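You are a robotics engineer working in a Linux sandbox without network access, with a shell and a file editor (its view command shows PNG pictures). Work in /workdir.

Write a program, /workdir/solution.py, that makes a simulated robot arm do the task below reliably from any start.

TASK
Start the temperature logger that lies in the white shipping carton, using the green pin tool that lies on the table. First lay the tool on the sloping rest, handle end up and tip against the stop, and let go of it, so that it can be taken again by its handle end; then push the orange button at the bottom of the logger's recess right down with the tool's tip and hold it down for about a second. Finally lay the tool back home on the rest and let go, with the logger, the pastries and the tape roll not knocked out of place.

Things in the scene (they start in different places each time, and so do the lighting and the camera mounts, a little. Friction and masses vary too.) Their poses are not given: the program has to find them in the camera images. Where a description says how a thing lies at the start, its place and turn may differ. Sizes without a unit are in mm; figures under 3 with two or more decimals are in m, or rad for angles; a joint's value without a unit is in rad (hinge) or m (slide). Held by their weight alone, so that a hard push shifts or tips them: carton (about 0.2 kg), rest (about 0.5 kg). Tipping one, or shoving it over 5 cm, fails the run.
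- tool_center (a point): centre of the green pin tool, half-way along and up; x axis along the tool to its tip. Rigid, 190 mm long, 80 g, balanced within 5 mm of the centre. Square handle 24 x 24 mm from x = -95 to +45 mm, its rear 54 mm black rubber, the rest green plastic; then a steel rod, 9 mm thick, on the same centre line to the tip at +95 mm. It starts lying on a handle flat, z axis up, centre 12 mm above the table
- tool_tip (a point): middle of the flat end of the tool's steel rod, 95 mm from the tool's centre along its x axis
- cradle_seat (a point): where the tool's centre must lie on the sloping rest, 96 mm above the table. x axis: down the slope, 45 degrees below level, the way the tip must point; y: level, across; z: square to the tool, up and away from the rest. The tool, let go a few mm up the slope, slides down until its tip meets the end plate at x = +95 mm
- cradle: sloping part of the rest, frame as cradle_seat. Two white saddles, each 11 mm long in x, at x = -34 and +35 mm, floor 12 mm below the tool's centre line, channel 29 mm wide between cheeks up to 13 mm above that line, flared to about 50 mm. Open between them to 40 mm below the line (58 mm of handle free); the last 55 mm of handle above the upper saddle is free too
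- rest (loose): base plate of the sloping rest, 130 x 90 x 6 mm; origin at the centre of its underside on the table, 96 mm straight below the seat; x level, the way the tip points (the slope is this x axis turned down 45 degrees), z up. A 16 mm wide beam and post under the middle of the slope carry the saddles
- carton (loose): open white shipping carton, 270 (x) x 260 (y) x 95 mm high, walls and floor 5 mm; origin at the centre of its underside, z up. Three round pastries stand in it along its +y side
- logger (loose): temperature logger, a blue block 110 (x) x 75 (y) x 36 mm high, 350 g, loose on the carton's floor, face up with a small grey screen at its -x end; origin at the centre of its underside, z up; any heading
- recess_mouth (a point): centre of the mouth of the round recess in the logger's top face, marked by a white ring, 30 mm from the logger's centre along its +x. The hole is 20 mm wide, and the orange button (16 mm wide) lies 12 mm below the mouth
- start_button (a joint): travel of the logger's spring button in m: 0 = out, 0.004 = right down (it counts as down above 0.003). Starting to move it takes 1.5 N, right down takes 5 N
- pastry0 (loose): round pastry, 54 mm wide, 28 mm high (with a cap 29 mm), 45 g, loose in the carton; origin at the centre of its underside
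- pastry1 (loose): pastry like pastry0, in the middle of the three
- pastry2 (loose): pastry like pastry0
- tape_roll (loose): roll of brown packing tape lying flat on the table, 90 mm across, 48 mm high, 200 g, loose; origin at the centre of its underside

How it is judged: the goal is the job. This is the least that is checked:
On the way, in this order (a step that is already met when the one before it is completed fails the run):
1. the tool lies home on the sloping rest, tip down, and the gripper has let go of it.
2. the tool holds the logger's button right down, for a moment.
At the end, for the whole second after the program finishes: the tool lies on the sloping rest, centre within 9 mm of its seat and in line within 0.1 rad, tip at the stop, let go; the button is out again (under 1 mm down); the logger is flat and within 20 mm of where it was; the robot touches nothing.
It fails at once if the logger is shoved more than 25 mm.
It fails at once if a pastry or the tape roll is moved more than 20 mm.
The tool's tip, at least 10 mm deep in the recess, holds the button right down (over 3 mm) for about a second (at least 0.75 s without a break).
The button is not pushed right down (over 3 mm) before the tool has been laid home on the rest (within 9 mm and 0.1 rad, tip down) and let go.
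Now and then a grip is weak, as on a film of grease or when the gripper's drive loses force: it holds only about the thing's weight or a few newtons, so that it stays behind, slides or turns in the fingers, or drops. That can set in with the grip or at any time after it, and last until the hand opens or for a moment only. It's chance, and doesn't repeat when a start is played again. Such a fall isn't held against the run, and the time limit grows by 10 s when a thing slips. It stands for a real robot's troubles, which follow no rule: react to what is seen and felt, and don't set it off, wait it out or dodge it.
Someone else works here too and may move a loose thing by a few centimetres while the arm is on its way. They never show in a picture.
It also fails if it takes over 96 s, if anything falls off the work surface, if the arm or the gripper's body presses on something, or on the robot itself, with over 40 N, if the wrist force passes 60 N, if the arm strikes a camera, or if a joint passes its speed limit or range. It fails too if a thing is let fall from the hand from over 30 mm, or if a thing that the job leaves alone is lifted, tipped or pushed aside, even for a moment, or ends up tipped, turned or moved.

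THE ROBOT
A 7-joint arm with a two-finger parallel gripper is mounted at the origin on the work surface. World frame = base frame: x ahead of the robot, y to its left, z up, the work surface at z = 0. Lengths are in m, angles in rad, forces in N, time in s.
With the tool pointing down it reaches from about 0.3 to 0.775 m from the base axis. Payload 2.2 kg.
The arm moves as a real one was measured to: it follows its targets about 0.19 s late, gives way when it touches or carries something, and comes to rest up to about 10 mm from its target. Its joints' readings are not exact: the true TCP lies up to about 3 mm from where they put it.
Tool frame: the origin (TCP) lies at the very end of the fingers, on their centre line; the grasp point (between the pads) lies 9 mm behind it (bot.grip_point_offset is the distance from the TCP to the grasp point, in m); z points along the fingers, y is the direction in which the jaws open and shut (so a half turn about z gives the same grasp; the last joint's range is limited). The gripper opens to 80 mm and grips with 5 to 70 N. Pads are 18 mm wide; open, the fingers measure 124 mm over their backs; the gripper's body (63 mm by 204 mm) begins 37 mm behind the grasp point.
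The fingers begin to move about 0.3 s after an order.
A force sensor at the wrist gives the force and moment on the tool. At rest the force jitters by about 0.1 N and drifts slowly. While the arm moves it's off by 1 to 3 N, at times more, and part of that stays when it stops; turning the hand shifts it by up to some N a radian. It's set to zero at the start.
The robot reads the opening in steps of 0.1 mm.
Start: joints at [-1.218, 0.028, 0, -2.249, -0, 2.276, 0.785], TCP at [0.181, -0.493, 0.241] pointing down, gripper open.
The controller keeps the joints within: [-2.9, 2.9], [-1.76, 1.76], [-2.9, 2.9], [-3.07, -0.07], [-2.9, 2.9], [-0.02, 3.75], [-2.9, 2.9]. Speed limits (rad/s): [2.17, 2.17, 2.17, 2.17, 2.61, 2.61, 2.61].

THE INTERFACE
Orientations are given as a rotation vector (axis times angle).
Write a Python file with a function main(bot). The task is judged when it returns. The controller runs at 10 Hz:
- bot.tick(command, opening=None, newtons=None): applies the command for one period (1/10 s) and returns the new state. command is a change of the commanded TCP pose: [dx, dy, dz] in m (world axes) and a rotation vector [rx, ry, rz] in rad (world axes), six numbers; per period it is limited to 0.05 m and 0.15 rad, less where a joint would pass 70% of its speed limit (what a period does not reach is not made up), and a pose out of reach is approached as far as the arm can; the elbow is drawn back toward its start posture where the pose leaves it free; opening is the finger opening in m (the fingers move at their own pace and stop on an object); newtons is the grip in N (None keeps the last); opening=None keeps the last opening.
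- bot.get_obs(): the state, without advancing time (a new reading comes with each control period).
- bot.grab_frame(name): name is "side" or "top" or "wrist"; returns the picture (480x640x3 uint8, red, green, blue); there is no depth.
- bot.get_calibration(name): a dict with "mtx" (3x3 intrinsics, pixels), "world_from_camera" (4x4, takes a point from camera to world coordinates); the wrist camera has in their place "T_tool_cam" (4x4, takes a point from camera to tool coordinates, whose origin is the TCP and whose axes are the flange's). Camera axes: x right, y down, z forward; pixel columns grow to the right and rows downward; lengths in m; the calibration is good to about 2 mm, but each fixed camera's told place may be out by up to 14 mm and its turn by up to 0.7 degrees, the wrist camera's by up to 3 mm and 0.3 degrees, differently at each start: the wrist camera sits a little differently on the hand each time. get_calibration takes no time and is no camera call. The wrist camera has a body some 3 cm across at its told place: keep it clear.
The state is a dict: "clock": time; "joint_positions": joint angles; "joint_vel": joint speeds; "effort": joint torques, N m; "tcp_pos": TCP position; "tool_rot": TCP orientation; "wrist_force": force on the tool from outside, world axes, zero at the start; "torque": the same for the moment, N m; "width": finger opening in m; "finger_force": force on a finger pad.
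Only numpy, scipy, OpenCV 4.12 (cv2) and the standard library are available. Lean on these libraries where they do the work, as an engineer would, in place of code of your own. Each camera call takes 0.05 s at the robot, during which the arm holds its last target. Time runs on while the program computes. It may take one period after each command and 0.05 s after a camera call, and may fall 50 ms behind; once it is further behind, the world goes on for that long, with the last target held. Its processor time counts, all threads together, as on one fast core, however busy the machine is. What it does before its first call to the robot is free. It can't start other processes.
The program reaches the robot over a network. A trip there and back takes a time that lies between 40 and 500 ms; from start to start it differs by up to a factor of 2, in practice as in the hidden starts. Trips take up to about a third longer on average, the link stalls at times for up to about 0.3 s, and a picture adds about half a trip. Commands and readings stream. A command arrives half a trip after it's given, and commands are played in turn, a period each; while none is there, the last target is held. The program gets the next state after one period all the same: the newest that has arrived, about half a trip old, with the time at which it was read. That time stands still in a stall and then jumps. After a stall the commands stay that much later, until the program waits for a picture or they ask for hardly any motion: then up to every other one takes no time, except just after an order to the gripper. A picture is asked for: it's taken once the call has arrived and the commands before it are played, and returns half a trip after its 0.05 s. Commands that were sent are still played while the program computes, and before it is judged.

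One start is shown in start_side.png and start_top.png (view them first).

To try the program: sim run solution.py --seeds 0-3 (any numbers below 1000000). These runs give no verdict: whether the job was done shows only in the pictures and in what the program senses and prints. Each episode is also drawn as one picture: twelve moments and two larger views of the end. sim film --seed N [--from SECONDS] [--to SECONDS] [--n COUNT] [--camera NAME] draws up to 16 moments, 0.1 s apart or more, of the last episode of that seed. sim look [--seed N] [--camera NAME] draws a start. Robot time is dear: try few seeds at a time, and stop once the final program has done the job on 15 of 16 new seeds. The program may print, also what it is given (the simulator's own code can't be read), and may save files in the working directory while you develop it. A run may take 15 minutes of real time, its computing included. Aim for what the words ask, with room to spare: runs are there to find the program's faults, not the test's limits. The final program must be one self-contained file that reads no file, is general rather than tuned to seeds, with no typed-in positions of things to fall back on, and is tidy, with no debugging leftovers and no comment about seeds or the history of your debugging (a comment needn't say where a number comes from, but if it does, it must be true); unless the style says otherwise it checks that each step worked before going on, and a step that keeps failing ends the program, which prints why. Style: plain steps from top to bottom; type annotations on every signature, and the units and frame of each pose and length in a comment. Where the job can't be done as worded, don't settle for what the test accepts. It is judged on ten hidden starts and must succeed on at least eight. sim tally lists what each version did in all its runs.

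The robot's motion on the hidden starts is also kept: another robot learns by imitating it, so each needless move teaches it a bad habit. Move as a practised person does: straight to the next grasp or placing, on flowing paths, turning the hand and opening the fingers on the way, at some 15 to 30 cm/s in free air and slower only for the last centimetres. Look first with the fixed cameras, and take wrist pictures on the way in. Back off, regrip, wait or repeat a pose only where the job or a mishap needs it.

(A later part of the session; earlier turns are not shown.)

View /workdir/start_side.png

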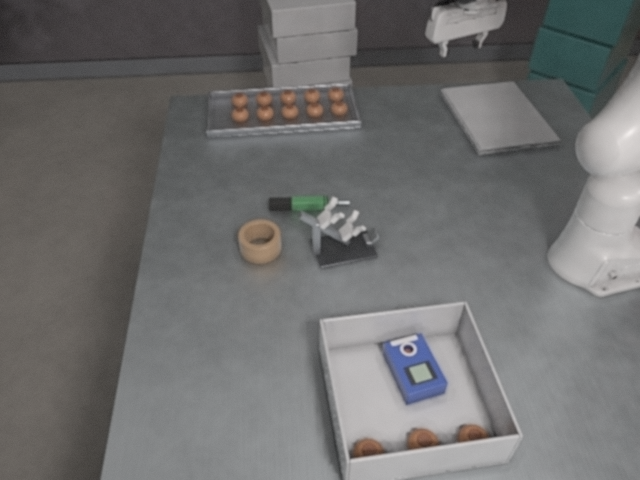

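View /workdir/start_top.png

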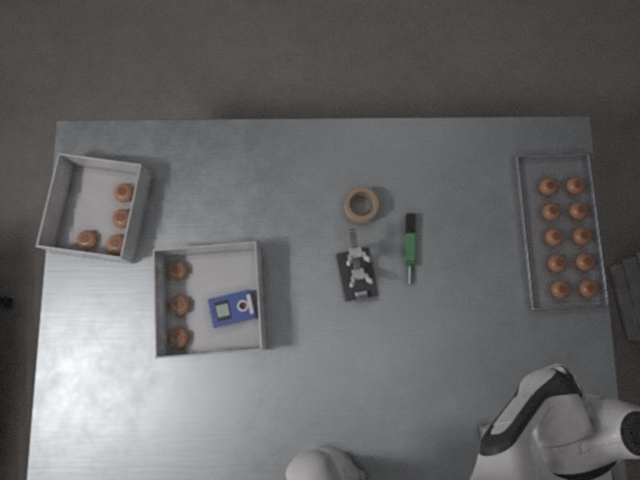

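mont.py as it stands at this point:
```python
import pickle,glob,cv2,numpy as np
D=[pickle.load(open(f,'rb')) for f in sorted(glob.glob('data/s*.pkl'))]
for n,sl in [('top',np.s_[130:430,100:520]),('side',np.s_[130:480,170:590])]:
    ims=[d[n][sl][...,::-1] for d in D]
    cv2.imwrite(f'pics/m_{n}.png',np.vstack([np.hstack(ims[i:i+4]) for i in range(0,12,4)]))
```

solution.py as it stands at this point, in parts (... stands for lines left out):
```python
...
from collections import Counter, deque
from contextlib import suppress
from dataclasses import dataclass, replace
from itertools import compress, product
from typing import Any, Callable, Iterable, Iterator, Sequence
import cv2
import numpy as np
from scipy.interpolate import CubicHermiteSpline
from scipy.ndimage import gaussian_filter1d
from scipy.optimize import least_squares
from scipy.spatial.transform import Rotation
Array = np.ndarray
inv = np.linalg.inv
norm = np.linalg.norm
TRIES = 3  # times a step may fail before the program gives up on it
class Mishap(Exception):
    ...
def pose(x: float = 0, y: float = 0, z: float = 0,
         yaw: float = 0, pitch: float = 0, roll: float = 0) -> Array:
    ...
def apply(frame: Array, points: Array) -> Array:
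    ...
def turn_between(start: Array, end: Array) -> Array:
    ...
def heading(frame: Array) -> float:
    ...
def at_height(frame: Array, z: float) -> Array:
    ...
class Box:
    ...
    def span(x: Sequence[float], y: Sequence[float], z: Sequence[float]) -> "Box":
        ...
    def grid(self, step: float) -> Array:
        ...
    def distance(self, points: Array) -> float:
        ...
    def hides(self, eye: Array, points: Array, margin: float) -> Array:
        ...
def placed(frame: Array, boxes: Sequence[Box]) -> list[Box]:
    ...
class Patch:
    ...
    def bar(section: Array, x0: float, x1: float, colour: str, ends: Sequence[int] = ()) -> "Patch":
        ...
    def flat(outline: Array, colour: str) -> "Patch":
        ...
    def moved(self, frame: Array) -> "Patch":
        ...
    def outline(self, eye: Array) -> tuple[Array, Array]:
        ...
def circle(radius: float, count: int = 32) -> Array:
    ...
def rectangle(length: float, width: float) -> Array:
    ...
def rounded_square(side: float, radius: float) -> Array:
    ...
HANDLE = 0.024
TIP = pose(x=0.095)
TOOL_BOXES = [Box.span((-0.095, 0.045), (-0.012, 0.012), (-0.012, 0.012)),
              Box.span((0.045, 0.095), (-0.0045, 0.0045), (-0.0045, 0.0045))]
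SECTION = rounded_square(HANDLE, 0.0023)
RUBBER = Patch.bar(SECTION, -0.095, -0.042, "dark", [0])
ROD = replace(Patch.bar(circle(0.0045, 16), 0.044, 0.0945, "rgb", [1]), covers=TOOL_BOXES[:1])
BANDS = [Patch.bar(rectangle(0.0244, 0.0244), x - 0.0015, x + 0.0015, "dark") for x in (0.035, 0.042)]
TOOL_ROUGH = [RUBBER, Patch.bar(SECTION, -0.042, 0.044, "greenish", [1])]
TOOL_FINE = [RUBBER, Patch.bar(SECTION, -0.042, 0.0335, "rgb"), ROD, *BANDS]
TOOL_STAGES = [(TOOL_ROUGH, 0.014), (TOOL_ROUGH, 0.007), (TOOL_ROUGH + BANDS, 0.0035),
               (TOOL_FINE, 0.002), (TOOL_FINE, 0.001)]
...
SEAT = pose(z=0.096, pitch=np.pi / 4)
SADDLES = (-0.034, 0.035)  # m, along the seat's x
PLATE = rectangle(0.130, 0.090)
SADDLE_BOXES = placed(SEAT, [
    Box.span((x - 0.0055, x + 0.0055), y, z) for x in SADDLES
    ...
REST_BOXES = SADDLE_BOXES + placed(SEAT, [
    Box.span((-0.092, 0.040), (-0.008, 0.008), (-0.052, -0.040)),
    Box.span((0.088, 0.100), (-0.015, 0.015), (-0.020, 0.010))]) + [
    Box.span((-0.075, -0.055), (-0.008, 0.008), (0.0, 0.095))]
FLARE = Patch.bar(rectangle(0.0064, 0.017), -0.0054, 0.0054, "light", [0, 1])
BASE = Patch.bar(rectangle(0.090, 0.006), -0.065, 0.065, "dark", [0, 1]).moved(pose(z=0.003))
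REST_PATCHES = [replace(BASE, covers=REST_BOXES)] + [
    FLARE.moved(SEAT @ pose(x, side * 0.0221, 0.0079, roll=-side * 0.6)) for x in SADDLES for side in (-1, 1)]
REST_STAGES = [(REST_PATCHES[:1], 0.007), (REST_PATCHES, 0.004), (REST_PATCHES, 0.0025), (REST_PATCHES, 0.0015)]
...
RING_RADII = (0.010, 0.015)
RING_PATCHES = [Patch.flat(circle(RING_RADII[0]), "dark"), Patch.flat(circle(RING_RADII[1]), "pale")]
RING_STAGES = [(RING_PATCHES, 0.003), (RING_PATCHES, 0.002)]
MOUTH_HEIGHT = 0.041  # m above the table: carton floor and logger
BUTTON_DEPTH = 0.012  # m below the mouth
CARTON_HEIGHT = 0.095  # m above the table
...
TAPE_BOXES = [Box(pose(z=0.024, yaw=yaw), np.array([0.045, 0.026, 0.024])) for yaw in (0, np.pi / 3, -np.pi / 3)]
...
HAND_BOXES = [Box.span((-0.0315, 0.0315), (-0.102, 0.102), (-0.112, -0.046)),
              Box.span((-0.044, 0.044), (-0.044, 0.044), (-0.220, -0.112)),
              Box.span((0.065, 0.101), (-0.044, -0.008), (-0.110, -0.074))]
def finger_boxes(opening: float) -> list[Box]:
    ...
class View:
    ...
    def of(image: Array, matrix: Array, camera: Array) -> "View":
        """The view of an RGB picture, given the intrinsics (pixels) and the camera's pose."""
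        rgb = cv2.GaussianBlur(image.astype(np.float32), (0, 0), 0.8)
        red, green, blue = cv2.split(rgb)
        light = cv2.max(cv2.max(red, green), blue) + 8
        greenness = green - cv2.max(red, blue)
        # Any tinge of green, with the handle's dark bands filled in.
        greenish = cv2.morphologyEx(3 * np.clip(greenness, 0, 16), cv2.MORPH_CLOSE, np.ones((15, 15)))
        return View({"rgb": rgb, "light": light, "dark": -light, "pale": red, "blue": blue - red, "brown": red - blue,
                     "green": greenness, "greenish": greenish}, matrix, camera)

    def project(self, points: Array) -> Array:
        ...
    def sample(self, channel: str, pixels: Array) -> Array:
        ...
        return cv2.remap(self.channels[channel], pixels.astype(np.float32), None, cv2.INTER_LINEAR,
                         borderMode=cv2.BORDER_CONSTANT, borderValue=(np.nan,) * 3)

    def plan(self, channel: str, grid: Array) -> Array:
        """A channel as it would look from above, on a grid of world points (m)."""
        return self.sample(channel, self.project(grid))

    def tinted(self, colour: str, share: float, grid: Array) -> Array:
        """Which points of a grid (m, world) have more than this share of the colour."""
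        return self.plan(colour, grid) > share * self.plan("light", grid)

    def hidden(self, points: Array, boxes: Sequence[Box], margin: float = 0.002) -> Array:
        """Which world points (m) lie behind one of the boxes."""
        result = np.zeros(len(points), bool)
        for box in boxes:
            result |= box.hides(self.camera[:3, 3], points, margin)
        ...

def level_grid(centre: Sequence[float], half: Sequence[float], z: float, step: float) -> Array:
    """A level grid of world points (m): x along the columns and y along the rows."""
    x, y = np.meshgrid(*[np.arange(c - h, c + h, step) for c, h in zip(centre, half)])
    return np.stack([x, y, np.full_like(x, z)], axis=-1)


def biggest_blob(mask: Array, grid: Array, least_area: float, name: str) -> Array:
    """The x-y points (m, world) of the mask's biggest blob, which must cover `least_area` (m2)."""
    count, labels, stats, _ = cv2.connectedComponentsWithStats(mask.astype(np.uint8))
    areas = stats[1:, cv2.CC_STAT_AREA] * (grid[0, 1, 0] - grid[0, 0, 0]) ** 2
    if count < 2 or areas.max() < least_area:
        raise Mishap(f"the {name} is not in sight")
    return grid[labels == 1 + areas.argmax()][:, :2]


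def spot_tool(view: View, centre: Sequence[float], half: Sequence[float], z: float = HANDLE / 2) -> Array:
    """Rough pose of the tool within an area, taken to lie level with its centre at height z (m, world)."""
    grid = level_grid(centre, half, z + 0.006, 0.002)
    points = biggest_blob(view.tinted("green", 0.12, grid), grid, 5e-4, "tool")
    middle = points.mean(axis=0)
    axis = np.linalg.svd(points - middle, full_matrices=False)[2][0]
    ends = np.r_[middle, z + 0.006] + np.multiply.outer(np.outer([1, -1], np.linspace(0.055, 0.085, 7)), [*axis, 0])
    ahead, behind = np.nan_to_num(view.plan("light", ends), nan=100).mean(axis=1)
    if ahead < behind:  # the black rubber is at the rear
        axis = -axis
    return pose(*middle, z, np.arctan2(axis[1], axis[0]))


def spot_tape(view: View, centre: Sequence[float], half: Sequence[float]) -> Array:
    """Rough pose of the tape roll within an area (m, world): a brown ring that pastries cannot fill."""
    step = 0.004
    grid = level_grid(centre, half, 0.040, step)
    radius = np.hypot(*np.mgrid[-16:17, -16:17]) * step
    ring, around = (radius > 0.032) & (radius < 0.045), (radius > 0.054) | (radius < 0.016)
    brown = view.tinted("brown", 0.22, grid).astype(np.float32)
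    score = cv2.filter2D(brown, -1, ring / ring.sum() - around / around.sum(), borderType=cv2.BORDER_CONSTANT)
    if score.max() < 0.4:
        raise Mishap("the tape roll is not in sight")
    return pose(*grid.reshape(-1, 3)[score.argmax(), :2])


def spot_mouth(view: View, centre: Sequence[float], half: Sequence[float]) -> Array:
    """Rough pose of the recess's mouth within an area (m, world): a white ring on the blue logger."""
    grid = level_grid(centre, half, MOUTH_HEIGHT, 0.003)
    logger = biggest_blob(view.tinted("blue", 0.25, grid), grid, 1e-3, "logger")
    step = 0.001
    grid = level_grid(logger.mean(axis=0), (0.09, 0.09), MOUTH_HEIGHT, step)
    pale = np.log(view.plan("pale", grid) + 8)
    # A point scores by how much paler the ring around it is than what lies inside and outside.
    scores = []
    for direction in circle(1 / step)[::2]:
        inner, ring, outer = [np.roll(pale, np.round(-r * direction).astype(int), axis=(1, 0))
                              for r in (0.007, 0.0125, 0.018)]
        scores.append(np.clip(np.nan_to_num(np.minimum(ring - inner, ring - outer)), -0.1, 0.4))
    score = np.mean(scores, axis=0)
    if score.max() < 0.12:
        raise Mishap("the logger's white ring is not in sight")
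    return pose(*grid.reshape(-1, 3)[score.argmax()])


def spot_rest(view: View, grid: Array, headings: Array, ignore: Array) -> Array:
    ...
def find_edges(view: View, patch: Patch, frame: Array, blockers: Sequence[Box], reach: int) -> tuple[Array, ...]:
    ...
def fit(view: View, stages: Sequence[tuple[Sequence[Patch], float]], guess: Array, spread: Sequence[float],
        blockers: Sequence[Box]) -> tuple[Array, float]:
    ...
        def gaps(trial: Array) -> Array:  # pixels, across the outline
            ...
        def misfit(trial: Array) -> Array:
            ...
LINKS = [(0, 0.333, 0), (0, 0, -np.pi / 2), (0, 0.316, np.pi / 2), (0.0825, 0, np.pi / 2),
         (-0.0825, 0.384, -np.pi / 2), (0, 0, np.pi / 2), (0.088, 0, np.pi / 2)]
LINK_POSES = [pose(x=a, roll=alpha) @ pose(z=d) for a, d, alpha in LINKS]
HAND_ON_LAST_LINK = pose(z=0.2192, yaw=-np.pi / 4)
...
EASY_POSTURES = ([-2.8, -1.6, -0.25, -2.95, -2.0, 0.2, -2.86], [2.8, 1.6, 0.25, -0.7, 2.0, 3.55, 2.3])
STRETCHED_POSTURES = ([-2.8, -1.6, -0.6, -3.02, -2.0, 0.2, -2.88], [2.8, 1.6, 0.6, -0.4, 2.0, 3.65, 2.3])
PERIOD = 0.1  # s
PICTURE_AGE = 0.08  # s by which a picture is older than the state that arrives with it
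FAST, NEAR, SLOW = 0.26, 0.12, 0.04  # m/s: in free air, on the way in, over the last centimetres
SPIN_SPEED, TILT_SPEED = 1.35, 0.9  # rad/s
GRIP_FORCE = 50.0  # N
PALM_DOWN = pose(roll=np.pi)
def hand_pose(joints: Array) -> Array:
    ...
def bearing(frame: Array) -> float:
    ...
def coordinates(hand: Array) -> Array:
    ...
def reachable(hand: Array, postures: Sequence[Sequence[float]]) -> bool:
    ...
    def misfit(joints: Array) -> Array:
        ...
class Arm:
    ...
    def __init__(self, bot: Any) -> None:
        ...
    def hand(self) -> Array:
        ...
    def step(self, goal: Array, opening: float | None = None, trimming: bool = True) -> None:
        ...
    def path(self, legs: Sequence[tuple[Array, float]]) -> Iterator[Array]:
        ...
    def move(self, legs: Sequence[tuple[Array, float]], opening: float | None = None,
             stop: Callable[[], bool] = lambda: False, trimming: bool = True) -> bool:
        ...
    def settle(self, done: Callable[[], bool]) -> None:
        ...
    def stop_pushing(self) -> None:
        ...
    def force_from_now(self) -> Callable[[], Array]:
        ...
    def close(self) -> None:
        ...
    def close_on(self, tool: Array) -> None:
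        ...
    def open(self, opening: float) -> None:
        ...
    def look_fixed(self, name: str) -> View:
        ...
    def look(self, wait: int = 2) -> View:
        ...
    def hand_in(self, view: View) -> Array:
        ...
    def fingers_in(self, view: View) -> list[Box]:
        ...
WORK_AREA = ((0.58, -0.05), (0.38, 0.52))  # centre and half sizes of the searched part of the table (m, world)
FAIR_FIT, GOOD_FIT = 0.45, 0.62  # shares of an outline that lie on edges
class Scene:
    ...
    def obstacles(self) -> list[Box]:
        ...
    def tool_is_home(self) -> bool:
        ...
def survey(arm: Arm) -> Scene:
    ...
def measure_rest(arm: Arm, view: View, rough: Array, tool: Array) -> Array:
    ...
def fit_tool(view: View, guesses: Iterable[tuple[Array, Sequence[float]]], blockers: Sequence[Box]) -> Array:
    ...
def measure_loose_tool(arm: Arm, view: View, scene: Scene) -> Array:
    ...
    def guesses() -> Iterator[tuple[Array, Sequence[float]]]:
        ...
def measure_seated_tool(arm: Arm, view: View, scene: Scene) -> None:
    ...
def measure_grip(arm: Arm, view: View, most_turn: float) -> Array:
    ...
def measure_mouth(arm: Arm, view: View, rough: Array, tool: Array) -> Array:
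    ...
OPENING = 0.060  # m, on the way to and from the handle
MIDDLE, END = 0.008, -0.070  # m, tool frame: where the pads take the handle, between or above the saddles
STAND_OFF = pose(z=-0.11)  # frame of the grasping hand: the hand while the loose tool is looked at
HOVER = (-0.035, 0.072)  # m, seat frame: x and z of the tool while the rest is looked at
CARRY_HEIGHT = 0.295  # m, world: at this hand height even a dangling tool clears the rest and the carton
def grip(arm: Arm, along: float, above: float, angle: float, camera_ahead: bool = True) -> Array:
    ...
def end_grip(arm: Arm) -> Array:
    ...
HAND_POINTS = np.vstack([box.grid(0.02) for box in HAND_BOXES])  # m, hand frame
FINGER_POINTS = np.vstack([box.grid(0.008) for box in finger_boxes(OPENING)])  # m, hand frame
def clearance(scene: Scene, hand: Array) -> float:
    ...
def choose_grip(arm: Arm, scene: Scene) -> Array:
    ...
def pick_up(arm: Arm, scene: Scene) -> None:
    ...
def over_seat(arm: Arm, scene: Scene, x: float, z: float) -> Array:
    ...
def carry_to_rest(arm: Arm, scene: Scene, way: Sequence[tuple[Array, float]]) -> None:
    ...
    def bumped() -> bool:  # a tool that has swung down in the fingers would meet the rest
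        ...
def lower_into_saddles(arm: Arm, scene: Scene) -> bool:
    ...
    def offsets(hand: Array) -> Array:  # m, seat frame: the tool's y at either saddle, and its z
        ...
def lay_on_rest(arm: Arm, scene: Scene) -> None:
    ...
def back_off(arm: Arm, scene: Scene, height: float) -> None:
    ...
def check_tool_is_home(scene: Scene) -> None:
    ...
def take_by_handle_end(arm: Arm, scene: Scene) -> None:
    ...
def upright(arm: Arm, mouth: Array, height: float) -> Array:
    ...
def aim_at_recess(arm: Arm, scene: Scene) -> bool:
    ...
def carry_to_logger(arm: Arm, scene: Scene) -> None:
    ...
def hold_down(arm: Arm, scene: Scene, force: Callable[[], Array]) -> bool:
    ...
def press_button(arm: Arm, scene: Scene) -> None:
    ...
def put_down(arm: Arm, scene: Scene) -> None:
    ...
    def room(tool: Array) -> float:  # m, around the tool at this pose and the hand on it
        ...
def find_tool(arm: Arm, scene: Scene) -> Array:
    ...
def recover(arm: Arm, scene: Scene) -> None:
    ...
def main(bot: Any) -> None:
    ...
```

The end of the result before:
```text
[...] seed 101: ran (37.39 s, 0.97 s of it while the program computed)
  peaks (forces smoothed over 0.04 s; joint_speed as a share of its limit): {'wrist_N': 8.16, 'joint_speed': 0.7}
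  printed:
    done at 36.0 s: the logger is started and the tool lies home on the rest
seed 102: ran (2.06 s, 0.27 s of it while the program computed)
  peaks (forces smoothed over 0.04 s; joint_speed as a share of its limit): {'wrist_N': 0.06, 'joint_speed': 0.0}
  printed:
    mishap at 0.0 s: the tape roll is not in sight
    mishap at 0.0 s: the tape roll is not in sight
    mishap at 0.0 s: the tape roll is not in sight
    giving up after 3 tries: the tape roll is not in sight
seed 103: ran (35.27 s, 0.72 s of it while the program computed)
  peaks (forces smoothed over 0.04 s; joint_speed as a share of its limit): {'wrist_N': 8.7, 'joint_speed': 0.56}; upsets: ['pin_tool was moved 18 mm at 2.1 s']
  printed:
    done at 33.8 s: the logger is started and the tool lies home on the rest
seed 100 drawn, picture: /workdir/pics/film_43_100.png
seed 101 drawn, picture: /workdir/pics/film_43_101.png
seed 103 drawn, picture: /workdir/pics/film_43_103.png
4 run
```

```bash
cd /workdir && cat cap.py; sim look --seed 102 --camera top; sim film --seed 100 --from 19 --to 26 --n 12 --camera wrist
```

```text
import numpy as np, cv2, pickle, time, os
def main(bot):
    o=bot.get_obs()
    d={'obs':o}
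    for n in ['top','side','wrist']:
        d[n]=bot.grab_frame(n); d[n+'_cal']=bot.get_calibration(n)
    k=len([f for f in os.listdir('/workdir/data') if f.startswith('s')])
    pickle.dump(d,open(f'/workdir/data/s{time.time():.3f}.pkl','wb'))
picture: /workdir/pics/look_2.png
picture: /workdir/pics/part_3_100.png
```

View /workdir/pics/look_2.png

View /workdir/pics/part_3_100.png

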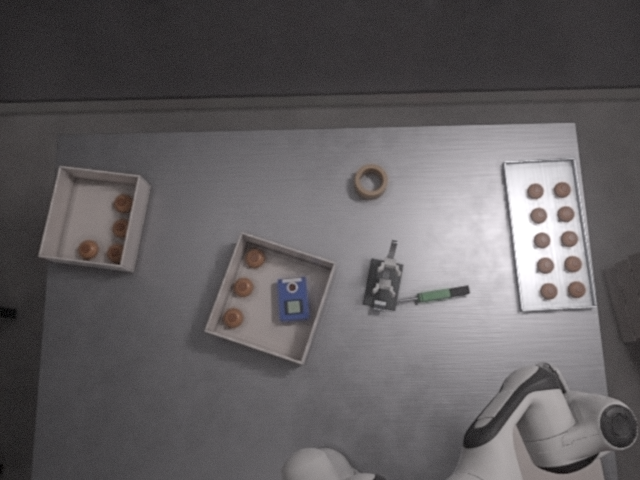

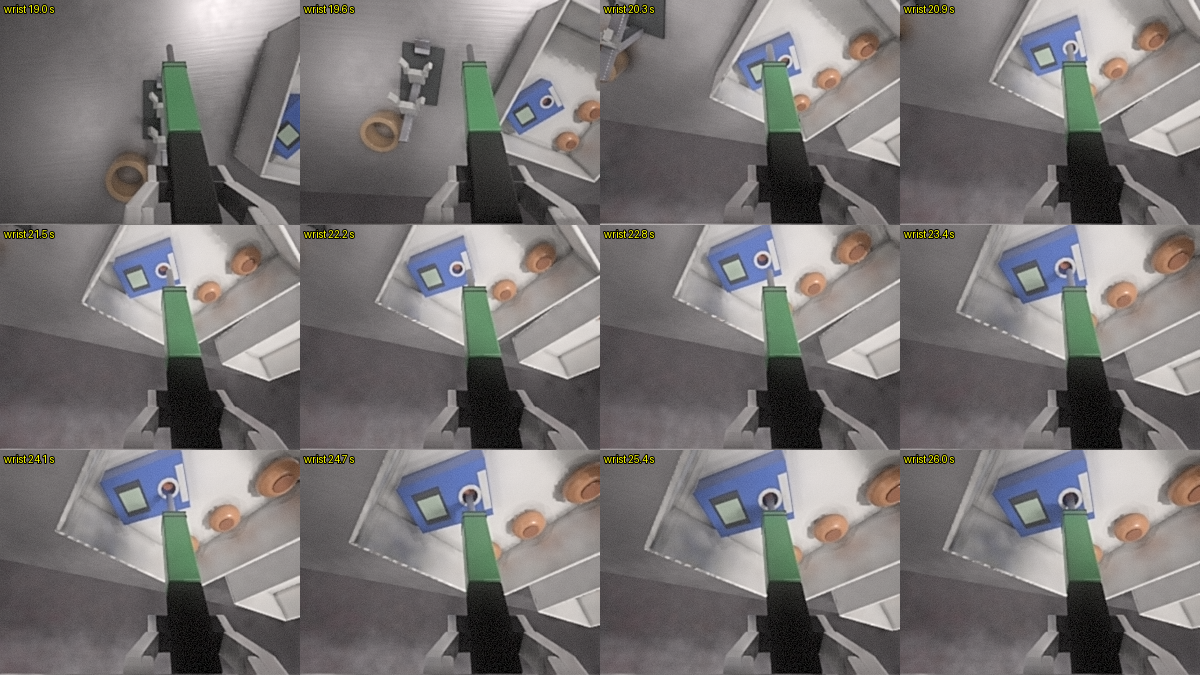

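```bash
cd /workdir && mkdir -p tops && for s in 102 $(seq 200 247); do p=$(sim look --seed $s --camera top | awk '{print $2}'); cp $p tops/$s.png; done; python -c "
import cv2;print(cv2.imread('tops/102.png').shape)"; grep 'fit ring' o.txt oa.txt ob.txt oc.txt | awk '{print $NF}' | xargs
```

```text
(480, 640, 3)
0.95 0.85 0.89 0.84 0.92 0.78 0.89 0.78 0.86 0.61 0.92 0.9
```

```bash
cd /workdir && cat > tops.py <<'E'
import pickle,glob,numpy as np,solution as S,cv2,sys
cs=[pickle.load(open(f,'rb'))['top_cal'] for f in sorted(glob.glob('data/s*.pkl'))]
M=np.mean([c['mtx'] for c in cs],0);W=np.mean([c['world_from_camera'] for c in cs],0);W[:3,:3]=S.Rotation.from_matrix(W[:3,:3]).as_matrix()
def views():
    for f in sorted(glob.glob('tops/*.png')):
        im=cv2.imread(f);yield f[5:-4],im,S.View.of(im[...,::-1],M,W)
if __name__=='__main__':
  print(np.std([c['world_from_camera'] for c in cs],0).round(3),np.std([c['mtx'][0,0] for c in cs]));ims=[]
  for n,im,v in views():
    class A:look_fixed=staticmethod(lambda n:v)
    try:
        sc=S.survey(A)
        def poly(T,p,c):cv2.polylines(im,[np.round(v.project(S.apply(T,np.c_[p,np.zeros(len(p))]))).astype(np.int32)],True,c,1)
        poly(sc.rest,S.PLATE,(0,0,255));poly(sc.tool,np.array([[-.095,-.02],[-.095,.02],[.095,0]]),(0,255,255));poly(sc.mouth,S.circle(.022),(0,255,0))
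        if sc.tape is not None:poly(sc.tape@S.pose(z=.04),S.circle(.055),(255,255,0))
    except S.Mishap as e:print(n,e)
    im=im[130:380,190:510].copy();cv2.putText(im,n,(2,14),0,.5,(0,255,255));ims.append(im)
  while len(ims)%25:ims.append(ims[0]*0)
  for k in range(0,len(ims),25):cv2.imwrite(f'pics/t{k//25}.png',np.vstack([np.hstack(ims[i:i+5]) for i in range(k,k+25,5)]))
E
python tops.py
```

View /workdir/pics/t0.png

View /workdir/pics/t1.png

```text
[[0.04  0.004 0.014 0.015]
 [0.002 0.04  0.012 0.01 ]
 [0.011 0.014 0.003 0.01 ]
 [0.    0.    0.    0.   ]] 1.1368683772161603e-13
102 the tape roll is not in sight
206 the tape roll is not in sight
209 the tape roll is not in sight
210 the tape roll is not in sight
213 the tape roll is not in sight
217 the tool is not in sight
219 the tape roll is not in sight
220 the tape roll is not in sight
222 the tape roll is not in sight
224 the tape roll is not in sight
226 the tape roll is not in sight
227 the tape roll is not in sight
231 the tape roll is not in sight
245 the tape roll is not in sight
```

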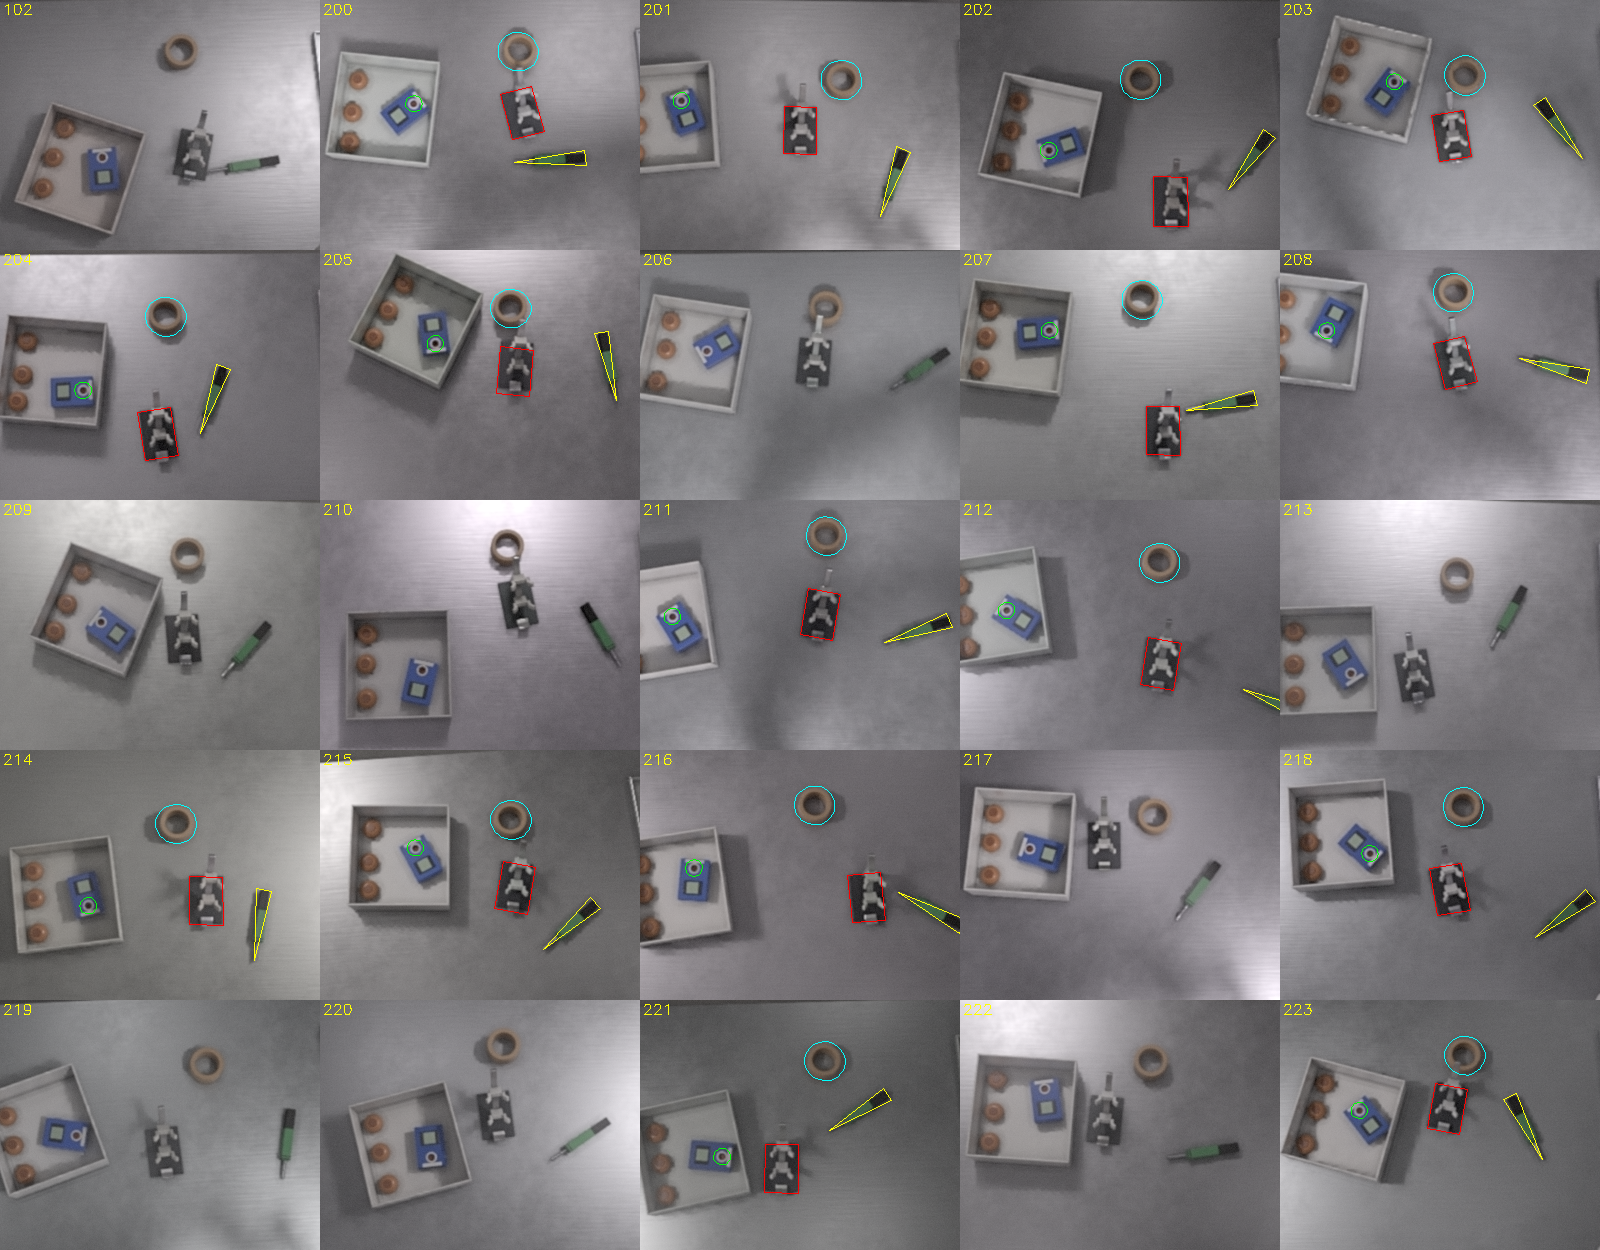

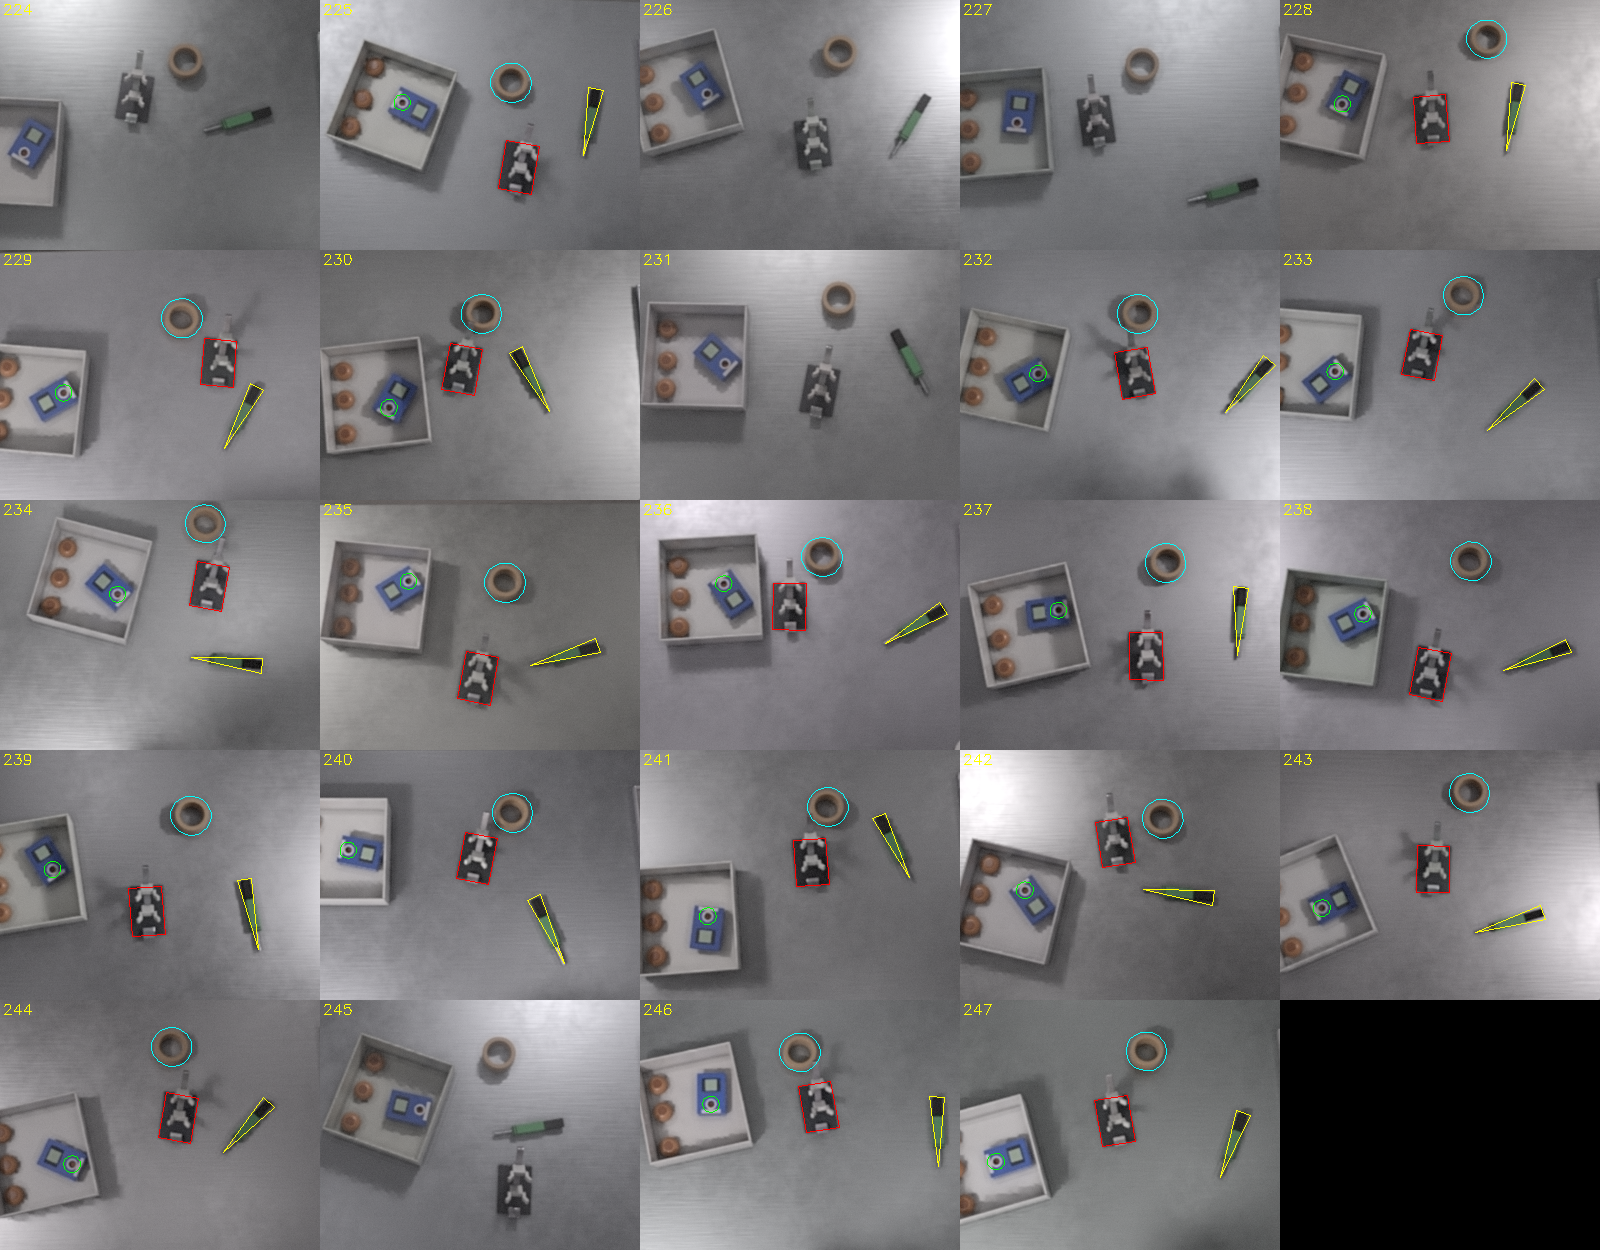

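```bash
cd /workdir && cat > edit.py <<'E'
s=open('solution.py').read()
def between(a,b,new):
    global s
    i=s.index(a);j=s.index(b,i) if b else len(s);s=s[:i]+new+s[j:]
def rep(a,b):
    global s
    assert s.count(a)==1,a;s=s.replace(a,b)
rep('''        rgb = cv2.GaussianBlur(image.astype(np.float32), (0, 0), 0.8)
''','''        samples = image[::8, ::8].reshape(-1, 3) + np.float32(1)
        tint = np.median(samples / samples.mean(axis=1, keepdims=True), axis=0)  # most of what is seen is grey
        rgb = cv2.GaussianBlur(image / tint, (0, 0), 0.8)
''')
rep('''    def tinted(self, colour: str, share: float, grid: Array) -> Array:
        """Which points of a grid (m, world) have more than this share of the colour."""
        return self.plan(colour, grid) > share * self.plan("light", grid)
''','''    def share(self, colour: str, grid: Array) -> Array:
        """A colour as a share of the brightness, on a grid of world points (m); zero outside the picture."""
        return np.nan_to_num(self.plan(colour, grid) / (self.plan("light", grid) + 10))
''')
between('def biggest_blob(','def spot_tool(','''def coloured_blob(view: View, colour: str, grid: Array, least_area: float, name: str) -> Array:
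    """The x-y points (m, world) of the grid's biggest blob of a colour, which must cover `least_area` (m2).

    Lighting can wash colours out, so the threshold follows the strongest colour that is seen.
    """
    share = view.share(colour, grid)
    mask = share > max(0.035, 0.4 * cv2.blur(share, (7, 7)).max())
    count, labels, stats, _ = cv2.connectedComponentsWithStats(mask.astype(np.uint8))
    areas = stats[1:, cv2.CC_STAT_AREA] * (grid[0, 1, 0] - grid[0, 0, 0]) ** 2
    if count < 2 or areas.max() < least_area:
        raise Mishap(f"the {name} is not in sight")
    return grid[labels == 1 + areas.argmax()][:, :2]


''')
rep('biggest_blob(view.tinted("green", 0.12, grid), grid, 5e-4, "tool")','coloured_blob(view, "green", grid, 5e-4, "tool")')
rep('biggest_blob(view.tinted("blue", 0.25, grid), grid, 1e-3, "logger")','coloured_blob(view, "blue", grid, 1e-3, "logger")')
rep('''view.tinted("brown", 0.22, grid).astype(np.float32)''','''np.clip(view.share("brown", grid) / 0.15, 0, 1)''')
rep("score.max() < 0.4:","score.max() < 0.25:")
open('solution.py','w').write(s)
E
python edit.py; cat > tops2.py <<'E'
from tops import *
from solution import *
R=[]
for n,im,v in views():
    g=level_grid(*WORK_AREA,.018,.002);gs=cv2.blur(v.share('green',g),(7,7));p=g.reshape(-1,3)[gs.argmax()];bg=gs[norm(g-p,axis=2)>.1].max();pts=coloured_blob(v,'green',g,5e-4,'t');ext=np.ptp((pts-pts.mean(0))@np.linalg.svd(pts-pts.mean(0),full_matrices=False)[2].T,axis=0)*1e3
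    g=level_grid(*WORK_AREA,.041,.003);bs=cv2.blur(v.share('blue',g),(7,7));p=g.reshape(-1,3)[bs.argmax()];bb=bs[norm(g-p,axis=2)>.15].max()
    step=.004;grid = level_grid(*WORK_AREA, 0.040, step);radius = np.hypot(*np.mgrid[-16:17, -16:17]) * step
    ring, around = (radius > 0.032) & (radius < 0.045), (radius > 0.054) | (radius < 0.016)
    sc=cv2.filter2D(np.clip(v.share("brown", grid) / 0.15, 0, 1), -1, ring / ring.sum() - around / around.sum(), borderType=cv2.BORDER_CONSTANT);p=grid.reshape(-1,3)[sc.argmax()]
    R.append((gs.max(),bg,*ext,bs.max(),bb,sc.max(),sc[norm(grid-p,axis=2)>.1].max()))
np.set_printoptions(precision=3,suppress=True,linewidth=200);print('green bg len wid blue bg tape bg');print(np.percentile(R,[0,10,50,90,100],axis=0),v.channels['rgb'].dtype)
E
python tops2.py; python tops.py | tail -n +5
```

View /workdir/pics/t0.png

```text
green bg len wid blue bg tape bg
[[ 0.139  0.05  88.171 24.412  0.29   0.025  0.829  0.28 ]
 [ 0.176  0.056 90.495 27.606  0.349  0.032  0.885  0.296]
 [ 0.222  0.065 93.511 30.404  0.391  0.043  0.928  0.326]
 [ 0.241  0.076 95.785 33.164  0.436  0.051  0.967  0.354]
 [ 0.273  0.088 97.483 35.059  0.457  0.06   0.979  0.392]] float32
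```

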